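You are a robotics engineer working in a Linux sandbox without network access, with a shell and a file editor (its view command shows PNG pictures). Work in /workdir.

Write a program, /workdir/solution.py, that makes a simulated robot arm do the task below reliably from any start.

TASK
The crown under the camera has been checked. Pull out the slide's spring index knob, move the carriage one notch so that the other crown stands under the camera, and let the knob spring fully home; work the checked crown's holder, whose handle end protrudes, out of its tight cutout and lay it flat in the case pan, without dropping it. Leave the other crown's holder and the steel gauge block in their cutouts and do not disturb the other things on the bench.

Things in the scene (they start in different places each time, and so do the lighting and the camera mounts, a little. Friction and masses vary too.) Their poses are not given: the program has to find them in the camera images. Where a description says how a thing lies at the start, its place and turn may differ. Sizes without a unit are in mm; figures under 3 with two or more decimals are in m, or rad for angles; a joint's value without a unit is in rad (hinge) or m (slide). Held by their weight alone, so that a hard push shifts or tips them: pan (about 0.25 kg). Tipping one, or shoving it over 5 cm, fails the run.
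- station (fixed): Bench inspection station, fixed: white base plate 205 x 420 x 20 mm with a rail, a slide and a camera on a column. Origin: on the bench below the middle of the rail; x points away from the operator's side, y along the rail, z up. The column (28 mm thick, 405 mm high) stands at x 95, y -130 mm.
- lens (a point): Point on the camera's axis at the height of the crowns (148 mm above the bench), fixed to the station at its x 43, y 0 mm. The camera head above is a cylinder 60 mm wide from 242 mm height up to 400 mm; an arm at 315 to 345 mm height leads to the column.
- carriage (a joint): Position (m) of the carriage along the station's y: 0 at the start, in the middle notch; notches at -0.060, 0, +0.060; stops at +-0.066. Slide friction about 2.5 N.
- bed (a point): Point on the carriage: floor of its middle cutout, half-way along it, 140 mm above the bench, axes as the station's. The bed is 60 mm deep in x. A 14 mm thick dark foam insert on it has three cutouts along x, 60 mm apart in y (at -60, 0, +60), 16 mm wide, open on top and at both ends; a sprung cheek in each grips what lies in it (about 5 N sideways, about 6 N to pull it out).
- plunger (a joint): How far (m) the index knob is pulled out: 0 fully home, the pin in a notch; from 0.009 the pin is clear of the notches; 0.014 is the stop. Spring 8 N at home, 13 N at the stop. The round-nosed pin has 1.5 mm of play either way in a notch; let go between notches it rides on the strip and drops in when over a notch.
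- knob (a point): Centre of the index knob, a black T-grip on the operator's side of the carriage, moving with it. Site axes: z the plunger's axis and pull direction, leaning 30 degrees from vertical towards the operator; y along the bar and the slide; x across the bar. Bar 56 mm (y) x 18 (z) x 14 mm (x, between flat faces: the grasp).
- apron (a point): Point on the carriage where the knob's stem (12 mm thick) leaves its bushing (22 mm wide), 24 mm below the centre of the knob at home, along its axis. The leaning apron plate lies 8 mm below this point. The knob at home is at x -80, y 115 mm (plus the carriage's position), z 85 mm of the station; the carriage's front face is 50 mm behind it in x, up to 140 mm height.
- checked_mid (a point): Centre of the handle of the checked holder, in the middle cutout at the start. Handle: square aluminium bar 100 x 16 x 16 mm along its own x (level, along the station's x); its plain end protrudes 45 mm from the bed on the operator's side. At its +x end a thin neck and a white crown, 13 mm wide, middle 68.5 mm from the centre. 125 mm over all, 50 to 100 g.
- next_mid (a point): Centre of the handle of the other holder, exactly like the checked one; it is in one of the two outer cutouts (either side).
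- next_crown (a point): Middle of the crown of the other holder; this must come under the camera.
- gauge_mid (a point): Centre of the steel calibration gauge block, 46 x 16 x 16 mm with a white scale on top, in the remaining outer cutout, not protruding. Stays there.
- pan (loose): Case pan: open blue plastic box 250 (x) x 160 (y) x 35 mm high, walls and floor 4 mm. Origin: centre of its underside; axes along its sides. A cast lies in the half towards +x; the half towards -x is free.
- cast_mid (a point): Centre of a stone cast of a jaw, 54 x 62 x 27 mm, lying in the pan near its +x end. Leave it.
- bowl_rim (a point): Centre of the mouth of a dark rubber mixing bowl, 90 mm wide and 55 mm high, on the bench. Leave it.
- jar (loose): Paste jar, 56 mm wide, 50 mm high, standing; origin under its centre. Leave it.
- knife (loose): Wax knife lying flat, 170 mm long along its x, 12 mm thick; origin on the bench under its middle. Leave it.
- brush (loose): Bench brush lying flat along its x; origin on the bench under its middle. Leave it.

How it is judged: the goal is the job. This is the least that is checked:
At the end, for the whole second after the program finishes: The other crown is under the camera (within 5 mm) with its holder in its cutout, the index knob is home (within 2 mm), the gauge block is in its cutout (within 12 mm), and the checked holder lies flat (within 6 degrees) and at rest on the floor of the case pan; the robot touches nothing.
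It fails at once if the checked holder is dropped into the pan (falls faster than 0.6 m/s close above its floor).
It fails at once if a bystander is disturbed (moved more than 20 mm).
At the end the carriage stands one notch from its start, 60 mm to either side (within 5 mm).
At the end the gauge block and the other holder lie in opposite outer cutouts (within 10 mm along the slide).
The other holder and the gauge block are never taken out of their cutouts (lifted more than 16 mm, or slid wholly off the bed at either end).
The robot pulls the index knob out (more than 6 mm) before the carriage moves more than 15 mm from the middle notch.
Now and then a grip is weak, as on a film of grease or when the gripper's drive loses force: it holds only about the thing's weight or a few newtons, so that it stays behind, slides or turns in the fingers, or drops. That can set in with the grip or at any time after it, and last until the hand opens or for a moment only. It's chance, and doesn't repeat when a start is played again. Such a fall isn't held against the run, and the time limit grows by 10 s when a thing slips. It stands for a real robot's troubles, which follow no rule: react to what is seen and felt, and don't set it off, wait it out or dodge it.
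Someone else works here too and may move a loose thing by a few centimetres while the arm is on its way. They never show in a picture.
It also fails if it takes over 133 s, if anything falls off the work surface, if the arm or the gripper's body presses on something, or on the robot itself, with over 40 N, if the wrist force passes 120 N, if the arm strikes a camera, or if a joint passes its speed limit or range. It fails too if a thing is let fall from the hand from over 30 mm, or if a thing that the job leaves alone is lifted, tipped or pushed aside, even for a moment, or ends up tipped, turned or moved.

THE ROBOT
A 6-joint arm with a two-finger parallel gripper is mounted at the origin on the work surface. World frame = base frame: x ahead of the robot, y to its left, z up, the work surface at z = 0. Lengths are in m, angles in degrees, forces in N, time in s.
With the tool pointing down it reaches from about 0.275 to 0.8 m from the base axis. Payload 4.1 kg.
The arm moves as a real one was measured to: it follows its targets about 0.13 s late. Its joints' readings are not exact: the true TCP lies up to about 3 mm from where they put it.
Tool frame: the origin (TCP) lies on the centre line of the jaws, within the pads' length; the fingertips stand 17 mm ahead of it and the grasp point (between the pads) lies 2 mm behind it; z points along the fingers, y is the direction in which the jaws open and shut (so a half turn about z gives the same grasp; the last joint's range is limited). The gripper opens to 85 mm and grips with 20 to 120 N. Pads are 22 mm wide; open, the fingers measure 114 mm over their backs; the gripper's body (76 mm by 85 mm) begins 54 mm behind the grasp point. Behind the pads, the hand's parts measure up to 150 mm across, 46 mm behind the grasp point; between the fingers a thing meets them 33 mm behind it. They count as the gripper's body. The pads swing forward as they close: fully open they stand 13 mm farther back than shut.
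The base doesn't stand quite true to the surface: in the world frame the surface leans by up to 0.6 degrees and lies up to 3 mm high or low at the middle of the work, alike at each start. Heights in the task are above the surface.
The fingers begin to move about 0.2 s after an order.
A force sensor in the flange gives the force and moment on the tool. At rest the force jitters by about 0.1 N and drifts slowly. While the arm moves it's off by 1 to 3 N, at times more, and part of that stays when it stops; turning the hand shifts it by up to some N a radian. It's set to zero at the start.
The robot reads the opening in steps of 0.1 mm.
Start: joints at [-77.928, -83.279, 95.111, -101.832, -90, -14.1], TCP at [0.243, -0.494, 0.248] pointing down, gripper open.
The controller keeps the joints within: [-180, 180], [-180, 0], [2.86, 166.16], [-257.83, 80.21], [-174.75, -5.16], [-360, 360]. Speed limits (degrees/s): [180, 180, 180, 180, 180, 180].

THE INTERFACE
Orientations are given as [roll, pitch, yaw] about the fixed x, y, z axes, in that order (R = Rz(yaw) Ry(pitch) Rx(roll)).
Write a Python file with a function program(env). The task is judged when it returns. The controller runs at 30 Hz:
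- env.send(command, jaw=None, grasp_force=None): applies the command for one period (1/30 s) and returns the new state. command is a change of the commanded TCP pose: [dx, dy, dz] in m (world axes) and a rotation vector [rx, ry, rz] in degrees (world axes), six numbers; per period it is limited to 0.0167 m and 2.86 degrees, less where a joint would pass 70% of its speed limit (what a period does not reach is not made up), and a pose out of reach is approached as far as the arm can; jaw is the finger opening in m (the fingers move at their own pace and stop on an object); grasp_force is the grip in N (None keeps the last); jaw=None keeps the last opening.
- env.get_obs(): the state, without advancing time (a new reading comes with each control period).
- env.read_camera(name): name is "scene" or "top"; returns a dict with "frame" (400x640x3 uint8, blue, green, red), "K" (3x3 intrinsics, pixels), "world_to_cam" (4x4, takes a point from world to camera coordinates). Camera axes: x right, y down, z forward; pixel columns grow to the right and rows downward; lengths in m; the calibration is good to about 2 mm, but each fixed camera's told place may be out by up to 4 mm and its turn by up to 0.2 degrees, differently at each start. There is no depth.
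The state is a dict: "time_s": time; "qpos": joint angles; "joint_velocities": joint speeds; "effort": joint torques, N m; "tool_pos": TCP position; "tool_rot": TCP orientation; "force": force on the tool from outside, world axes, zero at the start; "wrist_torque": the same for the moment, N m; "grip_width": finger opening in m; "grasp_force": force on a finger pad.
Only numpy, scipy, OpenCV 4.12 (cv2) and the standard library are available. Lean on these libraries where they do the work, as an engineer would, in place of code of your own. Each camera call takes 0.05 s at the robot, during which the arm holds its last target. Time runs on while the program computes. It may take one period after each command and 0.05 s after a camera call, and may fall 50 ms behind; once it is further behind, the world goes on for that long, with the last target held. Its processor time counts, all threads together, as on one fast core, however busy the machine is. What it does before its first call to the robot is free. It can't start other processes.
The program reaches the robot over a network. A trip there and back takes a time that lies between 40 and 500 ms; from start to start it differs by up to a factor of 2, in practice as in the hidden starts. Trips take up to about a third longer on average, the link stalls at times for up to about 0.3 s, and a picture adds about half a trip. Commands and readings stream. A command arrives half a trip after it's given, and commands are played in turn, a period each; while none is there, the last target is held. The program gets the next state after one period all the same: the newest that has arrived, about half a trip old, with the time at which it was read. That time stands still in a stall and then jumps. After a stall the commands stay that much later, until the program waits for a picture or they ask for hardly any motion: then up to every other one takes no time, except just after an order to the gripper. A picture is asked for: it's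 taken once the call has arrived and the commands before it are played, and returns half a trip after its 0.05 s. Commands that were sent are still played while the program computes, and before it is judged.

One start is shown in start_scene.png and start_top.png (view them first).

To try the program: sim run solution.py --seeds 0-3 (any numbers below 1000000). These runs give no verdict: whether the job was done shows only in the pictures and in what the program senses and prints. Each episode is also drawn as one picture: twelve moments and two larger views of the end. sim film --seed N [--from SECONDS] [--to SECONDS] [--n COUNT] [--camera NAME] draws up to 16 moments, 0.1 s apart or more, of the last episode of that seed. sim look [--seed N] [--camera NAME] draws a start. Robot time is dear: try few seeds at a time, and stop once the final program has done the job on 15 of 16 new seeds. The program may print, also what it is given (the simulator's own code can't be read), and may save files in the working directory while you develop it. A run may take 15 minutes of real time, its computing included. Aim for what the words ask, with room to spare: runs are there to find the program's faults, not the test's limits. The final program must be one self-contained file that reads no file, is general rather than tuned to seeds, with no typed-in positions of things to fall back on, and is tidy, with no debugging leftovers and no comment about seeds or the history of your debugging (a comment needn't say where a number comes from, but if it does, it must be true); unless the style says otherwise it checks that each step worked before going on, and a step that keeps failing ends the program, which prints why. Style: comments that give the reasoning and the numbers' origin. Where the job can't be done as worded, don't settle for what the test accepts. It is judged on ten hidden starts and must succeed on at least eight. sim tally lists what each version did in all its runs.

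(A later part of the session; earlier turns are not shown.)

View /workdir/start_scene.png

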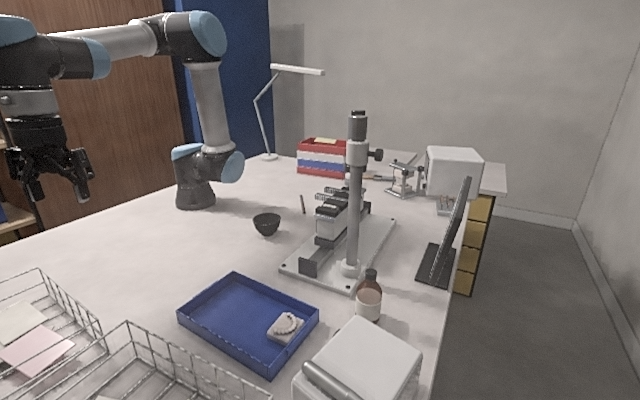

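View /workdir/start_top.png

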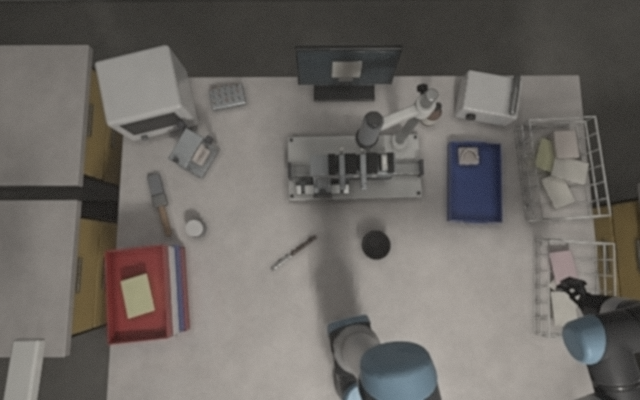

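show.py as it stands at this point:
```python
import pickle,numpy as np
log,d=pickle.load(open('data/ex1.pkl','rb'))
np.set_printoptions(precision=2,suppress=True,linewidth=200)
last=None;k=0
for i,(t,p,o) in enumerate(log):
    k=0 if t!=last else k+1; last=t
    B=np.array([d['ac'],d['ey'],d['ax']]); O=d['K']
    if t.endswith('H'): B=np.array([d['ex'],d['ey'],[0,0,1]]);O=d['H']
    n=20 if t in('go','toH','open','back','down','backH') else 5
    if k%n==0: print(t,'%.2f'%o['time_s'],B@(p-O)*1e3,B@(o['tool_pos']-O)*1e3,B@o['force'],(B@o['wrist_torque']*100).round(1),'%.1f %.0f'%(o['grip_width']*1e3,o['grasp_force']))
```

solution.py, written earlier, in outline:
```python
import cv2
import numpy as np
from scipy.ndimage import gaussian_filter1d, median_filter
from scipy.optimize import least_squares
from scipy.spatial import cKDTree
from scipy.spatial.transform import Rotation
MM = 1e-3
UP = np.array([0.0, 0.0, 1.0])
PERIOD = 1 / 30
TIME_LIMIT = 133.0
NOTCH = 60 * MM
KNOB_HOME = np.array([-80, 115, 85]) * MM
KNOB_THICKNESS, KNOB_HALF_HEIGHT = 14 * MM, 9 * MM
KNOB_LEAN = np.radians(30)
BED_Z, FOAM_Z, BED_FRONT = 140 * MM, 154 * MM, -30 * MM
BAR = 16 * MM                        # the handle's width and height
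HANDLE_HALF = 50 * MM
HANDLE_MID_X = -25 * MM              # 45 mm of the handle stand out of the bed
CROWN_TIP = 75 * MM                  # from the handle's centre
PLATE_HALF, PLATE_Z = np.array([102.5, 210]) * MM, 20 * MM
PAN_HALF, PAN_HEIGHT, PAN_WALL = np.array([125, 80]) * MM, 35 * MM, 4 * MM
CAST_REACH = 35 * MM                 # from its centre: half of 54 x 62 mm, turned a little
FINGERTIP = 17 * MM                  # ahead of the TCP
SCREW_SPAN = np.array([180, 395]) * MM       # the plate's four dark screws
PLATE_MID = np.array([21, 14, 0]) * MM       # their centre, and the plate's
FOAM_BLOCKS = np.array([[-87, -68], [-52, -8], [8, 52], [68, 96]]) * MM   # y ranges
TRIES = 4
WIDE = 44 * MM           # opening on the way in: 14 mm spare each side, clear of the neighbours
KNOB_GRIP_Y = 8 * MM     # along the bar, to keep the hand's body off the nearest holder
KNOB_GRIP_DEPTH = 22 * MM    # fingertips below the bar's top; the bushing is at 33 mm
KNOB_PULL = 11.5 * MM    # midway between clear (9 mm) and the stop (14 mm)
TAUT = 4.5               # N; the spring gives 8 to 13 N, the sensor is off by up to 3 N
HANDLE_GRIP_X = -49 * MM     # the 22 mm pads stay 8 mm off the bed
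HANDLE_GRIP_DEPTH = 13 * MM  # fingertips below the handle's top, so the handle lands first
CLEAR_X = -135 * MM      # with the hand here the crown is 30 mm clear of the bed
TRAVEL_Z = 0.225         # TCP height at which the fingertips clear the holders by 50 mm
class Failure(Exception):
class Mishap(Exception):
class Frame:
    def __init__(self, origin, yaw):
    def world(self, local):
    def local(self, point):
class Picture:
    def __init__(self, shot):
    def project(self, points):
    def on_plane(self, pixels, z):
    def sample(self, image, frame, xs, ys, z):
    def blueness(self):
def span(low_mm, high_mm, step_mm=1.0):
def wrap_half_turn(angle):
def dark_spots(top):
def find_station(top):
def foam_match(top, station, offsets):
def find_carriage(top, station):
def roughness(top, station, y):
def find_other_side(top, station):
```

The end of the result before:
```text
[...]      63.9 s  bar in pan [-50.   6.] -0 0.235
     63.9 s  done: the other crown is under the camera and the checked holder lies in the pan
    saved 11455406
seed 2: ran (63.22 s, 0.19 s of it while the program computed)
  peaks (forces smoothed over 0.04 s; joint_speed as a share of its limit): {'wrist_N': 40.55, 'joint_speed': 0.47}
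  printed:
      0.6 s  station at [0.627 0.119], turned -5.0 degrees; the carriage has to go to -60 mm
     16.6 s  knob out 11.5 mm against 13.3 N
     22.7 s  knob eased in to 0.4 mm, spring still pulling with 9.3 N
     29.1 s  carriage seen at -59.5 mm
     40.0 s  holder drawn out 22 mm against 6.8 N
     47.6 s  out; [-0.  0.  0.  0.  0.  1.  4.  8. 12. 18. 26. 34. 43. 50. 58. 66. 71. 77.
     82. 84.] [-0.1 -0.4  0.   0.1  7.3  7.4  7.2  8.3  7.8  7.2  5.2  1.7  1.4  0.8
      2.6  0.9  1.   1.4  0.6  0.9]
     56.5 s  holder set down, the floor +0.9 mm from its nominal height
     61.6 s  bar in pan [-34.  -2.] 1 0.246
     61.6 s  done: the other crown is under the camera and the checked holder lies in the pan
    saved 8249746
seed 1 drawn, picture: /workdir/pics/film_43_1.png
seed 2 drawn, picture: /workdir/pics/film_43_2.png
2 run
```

View /workdir/pics/film_43_1.png

```bash
cd /workdir; cat > show.py <<'E'
import pickle,sys,numpy as np
from solution import *
log,pics=pickle.load(open(f'data/r{sys.argv[1]}.pkl','rb')); a,b,n=map(float,sys.argv[2:5])
s=find_station(Picture(pics[0][2])); np.set_printoptions(precision=1,suppress=True,linewidth=200)
j=None
for i,(c,k,o) in enumerate(log):
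    j=k.get('jaw',j)
    if a<=o['time_s']<=b and i%n==0: print('%.2f'%o['time_s'],s.local(o['tool_pos'])*1e3,o['force']@s.matrix,(o['wrist_torque']@s.matrix*100).round(),'w %.1f f %.0f jaw %.0f'%(o['grip_width']*1e3,o['grasp_force'],(j or 0)*1e3))
E
python3 show.py 1 7 18 6; python3 show.py 1 35 60 6
```

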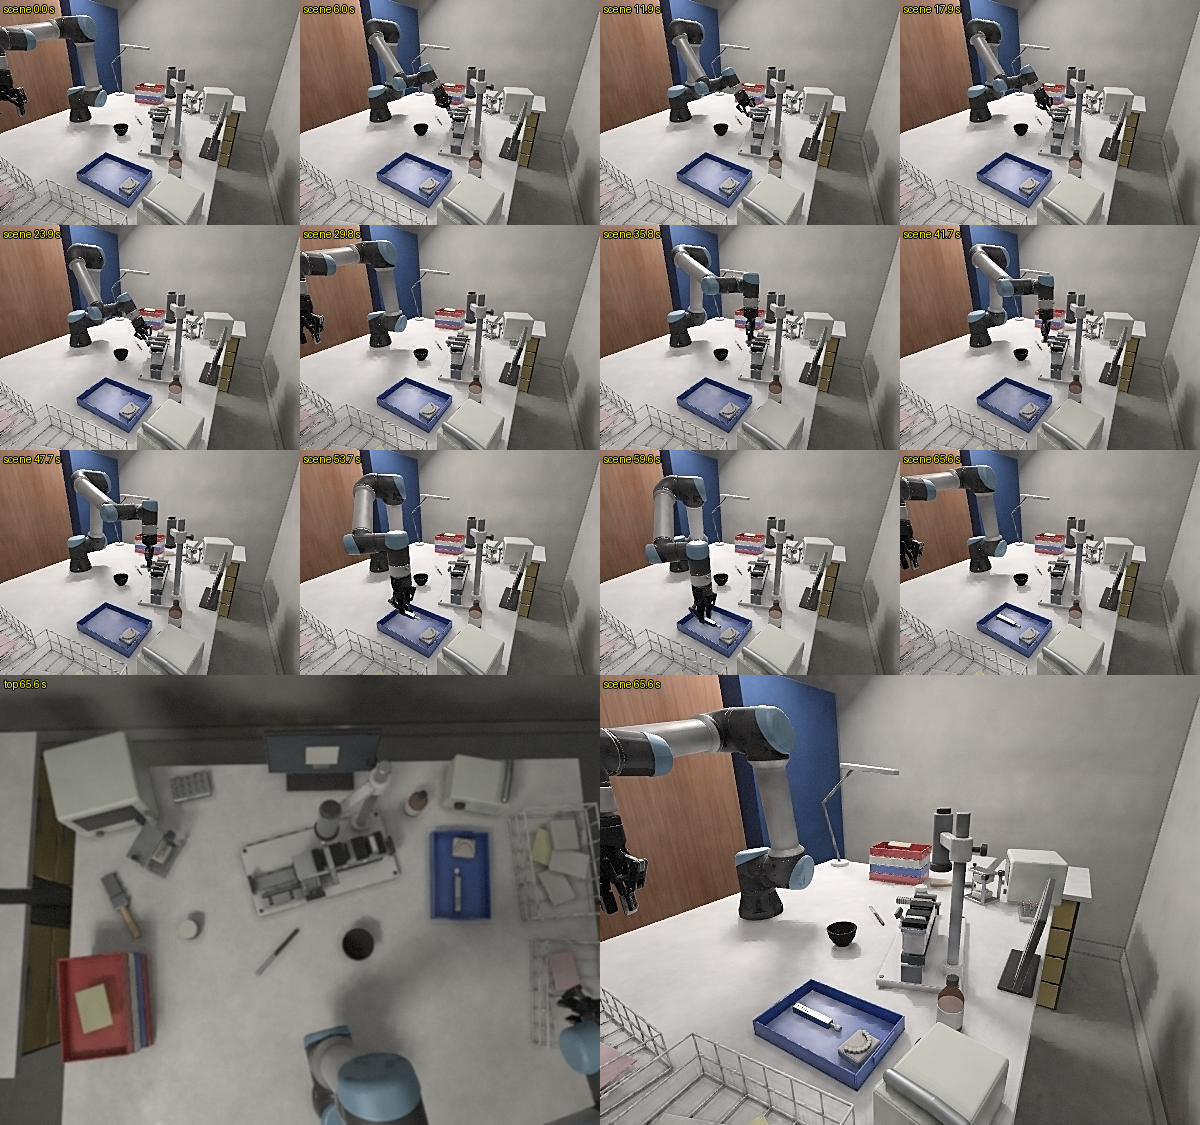

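```text
7.13 [-95.3 123.  111.5] [-2.1  0.4  0.9] [-1. 84. -4.] w 0.0 f 0 jaw 0
7.34 [-94.9 123.  110.9] [-2.4  0.5  0.6] [-1. 83. -3.] w 0.0 f 0 jaw 0
7.53 [-94.7 123.  110.6] [-2.9  0.3  0.4] [-1. 84. -4.] w 0.0 f 0 jaw 0
7.73 [-94.5 123.  110.2] [-2.2  0.2  1. ] [-1. 83. -3.] w 0.0 f 0 jaw 0
7.92 [-94.2 123.  109.6] [-2.5 -0.3  0.7] [-1. 83. -3.] w 0.0 f 0 jaw 0
8.13 [-94.  123.  109.2] [-1.9 -0.1  1. ] [-3. 83. -2.] w 0.0 f 0 jaw 0
8.34 [-93.7 123.  108.8] [-1.7 -0.6  0.9] [-2. 82. -3.] w 0.0 f 0 jaw 0
8.53 [-93.5 123.  108.3] [-2.3  0.2  0.6] [-1. 83. -3.] w 0.0 f 0 jaw 0
8.70 [-93.2 123.  107.9] [-2.6  0.2  0.8] [-1. 83. -4.] w 0.0 f 0 jaw 0
8.93 [-92.9 123.  107.4] [-2.8  0.2  0.6] [-0. 83. -3.] w 0.0 f 0 jaw 0
9.12 [-92.7 123.  106.9] [-2.9  0.2  0.7] [-0. 85. -3.] w 0.0 f 0 jaw 0
9.34 [-92.4 123.  106.4] [-2.8  0.2  0.9] [-0. 84. -2.] w 0.0 f 0 jaw 0
9.53 [-92.2 123.  106.3] [-10.2   0.9   7.4] [ 23. 171.  10.] w 0.0 f 5 jaw 0
9.74 [-92.  123.  106.1] [-26.    2.6  22.6] [ 55. 366.  28.] w 0.0 f 15 jaw 0
9.94 [-91.9 122.9 106. ] [-36.1   2.1  28.6] [ 39. 488.  15.] w 0.0 f 21 jaw 44
10.12 [-92.5 123.  106.8] [-2.1 -0.1  0.1] [ 0. 83. -3.] w 0.0 f 0 jaw 44
10.32 [-93.5 123.  108.5] [-1.6 -0.4  0. ] [-0. 83. -2.] w 0.0 f 0 jaw 44
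10.55 [-93.8 123.  108.9] [-1.2  0.1  0.2] [-0. 83. -2.] w 8.3 f 0 jaw 44
10.75 [-93.8 123.  109. ] [-1.3  0.2  0.3] [ 1. 83. -2.] w 38.2 f 0 jaw 44
10.86 [-93.8 123.  109. ] [-1.2  0.1  0.1] [ 0. 83. -2.] w 44.0 f 0 jaw 44
11.12 [-93.8 123.  109. ] [-1.5 -0.1  0.2] [-0. 83. -1.] w 44.0 f 0 jaw 44
11.34 [-93.6 123.1 108.7] [-1.7  0.5  0.2] [ 1. 82. -2.] w 44.0 f 0 jaw 44
11.53 [-92.1 123.  106.1] [-2.  -0.6  0. ] [ 1. 83. -2.] w 44.0 f 0 jaw 28
11.72 [-87.9 123.   98.8] [-2.3 -0.9  0.4] [ 1. 83. -4.] w 44.0 f 0 jaw 26
11.94 [-82.9 123.   90. ] [-1.9 -0.7  0.6] [-1. 84. -3.] w 44.0 f 0 jaw 24
12.12 [-84.  123.   91.5] [-1.  -0.  -1.1] [ 2. 84. -2.] w 44.0 f 0 jaw 22
12.33 [-87.5 123.   98.5] [-1.9 -0.6  0.4] [ 1. 84. -2.] w 26.9 f 0 jaw 20
12.55 [-85.6 123.   95. ] [-1.5 -0.   1.1] [ 0. 82. -2.] w 24.7 f 0 jaw 18
12.73 [-83.8 123.   91.4] [-2.4  0.2  0.6] [-1. 84. -2.] w 22.8 f 0 jaw 16
12.94 [-85.7 123.   95. ] [-1.3  0.4  0.2] [ 1. 83. -1.] w 20.7 f 0 jaw 14
13.11 [-86.4 123.   96.5] [-1.9  0.2  0.3] [ 1. 83. -2.] w 19.1 f 0 jaw 0
13.32 [-85.1 123.   94. ] [-1.4  0.8  0.4] [ 1. 83. -3.] w 17.0 f 0 jaw 0
13.55 [-85.  123.   93.4] [-1.4  0.3  0.3] [ 1. 83. -2.] w 14.7 f 0 jaw 0
13.75 [-85.9 123.   95.2] [ 5.2 -0.5 -6.6] [-22.  12.  -4.] w 13.3 f 27 jaw 0
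13.95 [-85.7 123.   95. ] [ 4.9  0.1 -6.7] [-11.   4.   2.] w 12.7 f 47 jaw 0
14.74 [-85.7 123.   94.9] [ 4.9 -0.4 -5.9] [-22. -10.  -2.] w 12.7 f 47 jaw 0
14.98 [-85.7 123.   94.9] [ 5.4  0.  -6.2] [-22. -10.  -2.] w 12.7 f 47 jaw 0
15.18 [-85.7 123.   94.9] [ 5.3 -0.4 -6.4] [-20. -10.  -3.] w 12.7 f 47 jaw 0
15.37 [-86.1 123.   95.6] [ 5.8 -1.3 -6. ] [-23. -11.  -3.] w 12.7 f 47 jaw 0
15.53 [-87.3 123.   97.8] [ 6.4 -0.8 -7.5] [-28. -19.  -6.] w 12.7 f 47 jaw 0
16.41 [-91.4 122.9 104.8] [ 7.9 -2.3 -8.2] [-50. -47. -16.] w 12.7 f 46 jaw 0
16.68 [-91.4 122.9 104.8] [ 8.  -2.3 -8.9] [-49. -48. -17.] w 12.7 f 46 jaw 0
16.88 [-91.4 122.9 104.8] [ 7.9 -2.5 -8.7] [-49. -47. -17.] w 12.7 f 46 jaw 0
17.76 [-91.4 122.9 104.9] [ 8.3 -2.1 -8.6] [-49. -49. -17.] w 12.7 f 46 jaw 0
17.95 [-91.4 122.9 104.9] [ 8.2 -2.  -8.5] [-50. -48. -17.] w 12.7 f 46 jaw 0
35.08 [-48.3 -59.5 183.8] [2.  4.8 0.1] [ 2. -2.  9.] w 44.0 f 0 jaw 44
35.27 [-48.3 -59.5 183.8] [2.3 4.5 0.5] [ 2. -1.  9.] w 44.0 f 0 jaw 44
35.49 [-48.3 -59.5 181.7] [2.5 4.4 1.1] [ 2. -3.  9.] w 44.0 f 0 jaw 44
35.62 [-48.3 -59.5 177.3] [2.6 4.2 0.7] [ 3. -2.  8.] w 44.0 f 0 jaw 44
36.51 [-48.3 -59.5 158.8] [2.2 4.8 0.4] [ 2. -2.  9.] w 44.0 f 0 jaw 44
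36.67 [-48.3 -59.5 158.8] [2.3 4.8 0.4] [ 2. -3.  9.] w 44.0 f 0 jaw 29
36.90 [-48.3 -59.5 158.8] [2.1 4.7 0.3] [ 2. -2.  9.] w 44.0 f 0 jaw 27
37.11 [-48.3 -59.5 158.8] [2.3 4.9 0.5] [ 2. -3.  8.] w 44.0 f 0 jaw 25
37.33 [-48.3 -59.5 158.8] [2.4 4.6 0.5] [ 2. -2.  9.] w 30.0 f 0 jaw 23
37.53 [-48.3 -59.6 158.9] [2.2 2.6 0.6] [-56.   3.  10.] w 27.1 f 1 jaw 21
37.73 [-48.3 -59.8 158.9] [1.7 2.4 1.5] [-71.  18.  11.] w 25.2 f 1 jaw 19
37.92 [-48.3 -59.9 159. ] [0.9 2.  2.2] [-86.  39.  10.] w 23.2 f 2 jaw 17
38.14 [-48.4 -60.2 159.1] [-0.3  0.5  3. ] [-119.   70.    4.] w 21.2 f 2 jaw 15
38.33 [-48.5 -60.4 159.2] [-0.5 -0.1  2.8] [-133.   86.    2.] w 19.2 f 3 jaw 0
38.48 [-48.5 -60.5 159.2] [-0.4 -0.8  2.6] [-137.   90.    1.] w 17.8 f 3 jaw 0
38.73 [-48.5 -60.8 159.3] [-0.5 -1.1  2.9] [-163.   84.   -6.] w 15.5 f 18 jaw 0
38.92 [-48.5 -60.9 159.4] [-0.7 -0.1  3.2] [-131.   89.   -2.] w 14.5 f 50 jaw 0
38.92 [-48.5 -60.9 159.4] [-0.7 -0.1  3.2] [-131.   89.   -2.] w 14.5 f 50 jaw 0
40.00 [-48.5 -61.5 159.5] [0.3 0.4 1.5] [-135.   67.   -5.] w 14.5 f 49 jaw 0
40.19 [-48.5 -61.5 159.5] [ 0.4 -0.4  1.6] [-136.   66.   -4.] w 14.5 f 49 jaw 0
40.40 [-48.5 -61.7 159.5] [ 0.4 -0.   1.2] [-131.   60.   -3.] w 14.5 f 49 jaw 0
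40.56 [-48.5 -61.8 159.5] [1.7 0.2 0.4] [-120.   32.   -1.] w 14.5 f 49 jaw 0
40.73 [-49.3 -61.8 159.6] [ 6.1  0.1 -1.5] [-125.  -93.   -6.] w 14.5 f 49 jaw 0
40.97 [-55.5 -61.8 159.7] [ 7.3  0.1 -0.5] [-119.  -93.   -8.] w 14.5 f 49 jaw 0
41.15 [-62.3 -61.8 159.7] [ 6.9  0.  -0.6] [-116.  -91.  -11.] w 14.5 f 49 jaw 0
41.40 [-69.9 -61.8 159.7] [ 5.2  0.6 -0.2] [-113.  -89.  -13.] w 14.5 f 49 jaw 0
41.58 [-71.9 -61.8 159.7] [ 6.1  0.9 -0.5] [-114.  -89.  -14.] w 14.5 f 49 jaw 26
41.80 [-72.1 -61.8 159.7] [ 6.3  0.8 -0.3] [-113.  -97.  -15.] w 14.5 f 49 jaw 26
41.97 [-72.1 -61.8 159.7] [ 6.4  0.7 -0.3] [-114. -100.  -15.] w 14.5 f 49 jaw 26
42.14 [-72.3 -61.4 159.4] [2.5 4.3 0.8] [ 3. -3.  9.] w 25.9 f 0 jaw 26
42.39 [-72.3 -61.3 159.5] [2.8 4.2 0.8] [ 2. -2.  9.] w 26.0 f 0 jaw 26
42.60 [-72.3 -61.3 159.5] [2.6 4.4 0.2] [ 2. -2.  8.] w 26.0 f 0 jaw 26
42.74 [-71.7 -61.3 159.5] [2.2 4.7 0.6] [2. 4. 8.] w 26.0 f 0 jaw 26
43.58 [-48.3 -61.3 159.5] [ 2.6  4.7 -0.6] [ 2. -1.  9.] w 26.0 f 0 jaw 26
43.82 [-48.3 -61.3 159.5] [ 2.4  5.  -0.5] [ 3. -2.  9.] w 26.0 f 0 jaw 25
44.02 [-48.3 -61.3 159.5] [ 2.4  5.  -0.1] [ 2. -1.  9.] w 26.0 f 0 jaw 23
44.20 [-48.3 -61.3 159.5] [ 2.8  4.7 -0.1] [ 3. -0.  8.] w 26.0 f 0 jaw 21
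44.42 [-48.3 -61.3 159.5] [ 2.3  5.  -0.3] [ 4. -1.  8.] w 25.2 f 0 jaw 19
44.61 [-48.3 -61.3 159.5] [ 2.5  4.4 -0.5] [ 3. -1.  8.] w 23.2 f 0 jaw 17
44.82 [-48.3 -61.3 159.4] [ 2.3  3.5 -0.7] [-17.   0.   9.] w 21.2 f 0 jaw 15
44.99 [-48.4 -61.6 159.5] [0.7 1.5 0.1] [-68.  27.   5.] w 19.4 f 1 jaw 0
45.20 [-48.5 -61.7 159.5] [-0.2  1.   0.5] [-95.  64.   3.] w 17.9 f 2 jaw 0
45.40 [-48.6 -61.9 159.5] [-0.6 -0.7  0.8] [-130.   77.   -4.] w 16.0 f 7 jaw 0
45.59 [-48.5 -62.1 159.6] [-0.6 -0.2  1.7] [-125.   84.   -4.] w 14.8 f 37 jaw 0
45.79 [-48.5 -62.2 159.6] [-0.8 -0.5  1.6] [-122.   88.   -5.] w 14.5 f 50 jaw 0
46.73 [-48.5 -62.6 159.7] [-1.1  0.1  1.2] [-107.   78.   -2.] w 14.5 f 50 jaw 0
46.92 [-48.5 -62.6 159.7] [-1.2  0.6  1.3] [-107.   77.   -3.] w 14.5 f 50 jaw 0
47.12 [-48.5 -62.6 159.7] [-1.1  0.9  1.3] [-101.   77.   -1.] w 14.5 f 50 jaw 0
47.31 [-48.6 -62.7 159.7] [0.1 1.5 0.2] [-70.  48.   4.] w 14.5 f 50 jaw 0
47.51 [-49.8 -62.7 159.8] [ 7.   1.1 -0.3] [ -81. -107.   -1.] w 14.5 f 50 jaw 0
47.73 [-53.8 -62.7 159.8] [ 7.4  2.  -0.2] [ -78. -110.    0.] w 14.5 f 50 jaw 0
47.89 [-59.7 -62.7 159.8] [ 7.7  2.4 -0.4] [ -75. -108.   -2.] w 14.5 f 50 jaw 0
48.12 [-70.7 -62.7 159.8] [ 6.7  1.1 -0.3] [ -72. -103.   -7.] w 14.5 f 50 jaw 0
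48.33 [-83.  -62.7 159.7] [ 5.   1.7 -0.4] [-67. -44.  -9.] w 14.5 f 50 jaw 0
48.52 [-95.  -62.6 159.7] [ 3.4  4.4 -0.3] [-4. -0.  8.] w 14.5 f 50 jaw 0
48.71 [-105.   -62.4  159.6] [ 3.7  3.4 -0.8] [ 3. -3.  9.] w 14.5 f 50 jaw 0
48.92 [-116.1  -62.4  159.6] [ 3.4  4.5 -0.4] [ 2. -1.  8.] w 14.5 f 50 jaw 0
49.11 [-124.7  -62.4  159.6] [ 3.4  4.1 -0.8] [ 3. -1.  9.] w 14.5 f 50 jaw 0
49.33 [-131.3  -62.4  159.6] [ 3.3  4.1 -1.3] [3. 1. 9.] w 14.5 f 50 jaw 0
49.47 [-133.6  -62.4  159.6] [ 2.5  4.1 -1.5] [3. 1. 9.] w 14.5 f 50 jaw 0
49.72 [-134.3  -62.4  159.6] [ 3.2  4.3 -0.2] [ 2. -1.  8.] w 14.5 f 50 jaw 0
49.90 [-134.4  -62.3  159.9] [ 3.   4.2 -0.3] [ 2. -2.  8.] w 14.5 f 50 jaw 0
50.13 [-134.3  -62.4  172.7] [ 2.6  3.9 -1.5] [ 2. -1.  8.] w 14.5 f 50 jaw 0
50.23 [-134.3  -62.4  179.8] [ 2.8  4.3 -0.9] [ 3. -1. 10.] w 14.5 f 50 jaw 0
50.52 [-135.9  -73.5  182.1] [ 3.3  5.4 -0.3] [13. -3.  9.] w 14.5 f 50 jaw 0
50.72 [-140.2 -104.5  175.4] [ 2.7  5.4 -0.3] [11. -3.  8.] w 14.5 f 50 jaw 0
50.88 [-145.9 -144.9  166.5] [4.3 5.8 1.4] [ 8. -3.  9.] w 14.5 f 50 jaw 0
51.12 [-156.  -214.8  151. ] [ 3.2  4.4 -1.5] [ 1. -1.  8.] w 14.5 f 50 jaw 0
51.31 [-163.6 -266.6  139.5] [ 3.2  5.5 -2. ] [-4.  0.  8.] w 14.5 f 50 jaw 0
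51.52 [-170.6 -313.1  129.1] [2.8 1.9 0.1] [-7.  1.  7.] w 14.5 f 50 jaw 0
51.71 [-174.3 -336.9  123.8] [ 3.5  3.9 -0.5] [-10.  -0.  10.] w 14.5 f 50 jaw 0
51.85 [-174.9 -341.5  122.1] [3.2 3.  1. ] [-1. -2.  7.] w 14.5 f 50 jaw 0
52.80 [-174.9 -342.    82.7] [2.5 4.3 0.3] [ 2. -2.  8.] w 14.5 f 50 jaw 0
53.01 [-174.9 -342.    82.7] [2.5 3.7 0.2] [ 1. -2.  8.] w 14.5 f 50 jaw 0
53.23 [-174.9 -342.    82.7] [2.9 3.8 0.3] [ 2. -3.  8.] w 14.5 f 50 jaw 0
53.41 [-174.9 -342.1   78.8] [2.1 2.8 0.1] [ 2. -0.  7.] w 14.5 f 50 jaw 0
53.61 [-175.  -342.    66.4] [3.  2.7 0.1] [ 1. -1.  7.] w 14.5 f 50 jaw 0
53.78 [-175.1 -341.9   51.2] [ 2.2  3.8 -0.7] [ 1. -3.  7.] w 14.5 f 50 jaw 0
54.69 [-175.3 -341.8   28.7] [ 2.5  3.8 -0.4] [ 2. -1.  7.] w 14.5 f 50 jaw 0
54.88 [-175.3 -341.8   28.7] [ 2.4  3.6 -0.6] [ 2. -1.  7.] w 14.5 f 50 jaw 0
55.07 [-175.3 -341.8   28.7] [ 2.5  3.4 -0.8] [ 3. -1.  7.] w 14.5 f 50 jaw 0
55.27 [-175.3 -341.8   28.7] [ 2.5  3.8 -0.4] [ 2. -2.  7.] w 14.5 f 50 jaw 0
55.46 [-175.3 -341.8   28. ] [ 2.6  3.9 -0.5] [ 3. -1.  7.] w 14.5 f 50 jaw 0
55.69 [-175.3 -341.8   27.2] [ 3.   3.7 -0.4] [ 2. -2.  8.] w 14.5 f 50 jaw 0
55.90 [-175.3 -341.8   26.9] [ 3.   4.4 -0.8] [ 2. -1.  8.] w 14.5 f 50 jaw 0
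56.09 [-175.3 -341.8   26.3] [ 3.2  4.1 -0.1] [ 2. -2.  9.] w 14.5 f 50 jaw 0
56.28 [-175.3 -341.8   25.6] [ 3.   4.1 -0.3] [ 2. -2.  9.] w 14.5 f 50 jaw 0
56.48 [-175.3 -341.8   25.2] [ 2.7  3.4 -0.1] [ 2. -2.  8.] w 14.5 f 50 jaw 0
56.69 [-175.3 -341.8   24.4] [ 2.8  3.4 -0.8] [ 2. -2.  7.] w 14.5 f 50 jaw 0
56.88 [-175.3 -341.8   23.9] [ 2.9  3.3 -0. ] [ 1. -2.  7.] w 14.5 f 50 jaw 0
57.08 [-175.3 -341.8   23.5] [ 2.7  4.  -0.6] [ 2. -2.  8.] w 14.5 f 50 jaw 0
57.30 [-175.3 -341.8   22.7] [3.1 4.  0.4] [9. 0. 8.] w 14.5 f 50 jaw 0
57.50 [-175.3 -341.8   22.4] [2.6 4.9 2.6] [28. 12.  7.] w 14.5 f 50 jaw 0
57.69 [-175.2 -341.9   22. ] [3.4 5.4 5.6] [48. 27.  6.] w 14.5 f 50 jaw 0
57.81 [-175.2 -342.    21.9] [ 2.8  6.1 10.1] [71. 55.  7.] w 14.5 f 51 jaw 0
58.73 [-175.2 -342.1   22.3] [3.4 3.6 2.6] [-14.  -2.  12.] w 14.5 f 50 jaw 30
58.93 [-175.2 -342.1   22.3] [3.8 3.7 2.7] [-13.  -3.  11.] w 14.5 f 50 jaw 30
59.10 [-175.2 -342.1   22.3] [3.5 3.4 2.7] [-15.  -2.  12.] w 14.5 f 50 jaw 30
59.33 [-175.3 -341.8   22. ] [2.6 4.  0.3] [ 2. -2.  8.] w 30.0 f 0 jaw 30
59.52 [-175.3 -341.8   22. ] [2.5 3.8 0.1] [ 2. -1.  8.] w 30.0 f 0 jaw 30
59.72 [-175.3 -341.8   22. ] [2.6 3.9 0.3] [ 2. -1.  7.] w 30.0 f 0 jaw 30
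59.92 [-175.4 -341.7   26.1] [ 3.1  2.8 -0.8] [ 1. -2.  7.] w 30.0 f 0 jaw 30
```

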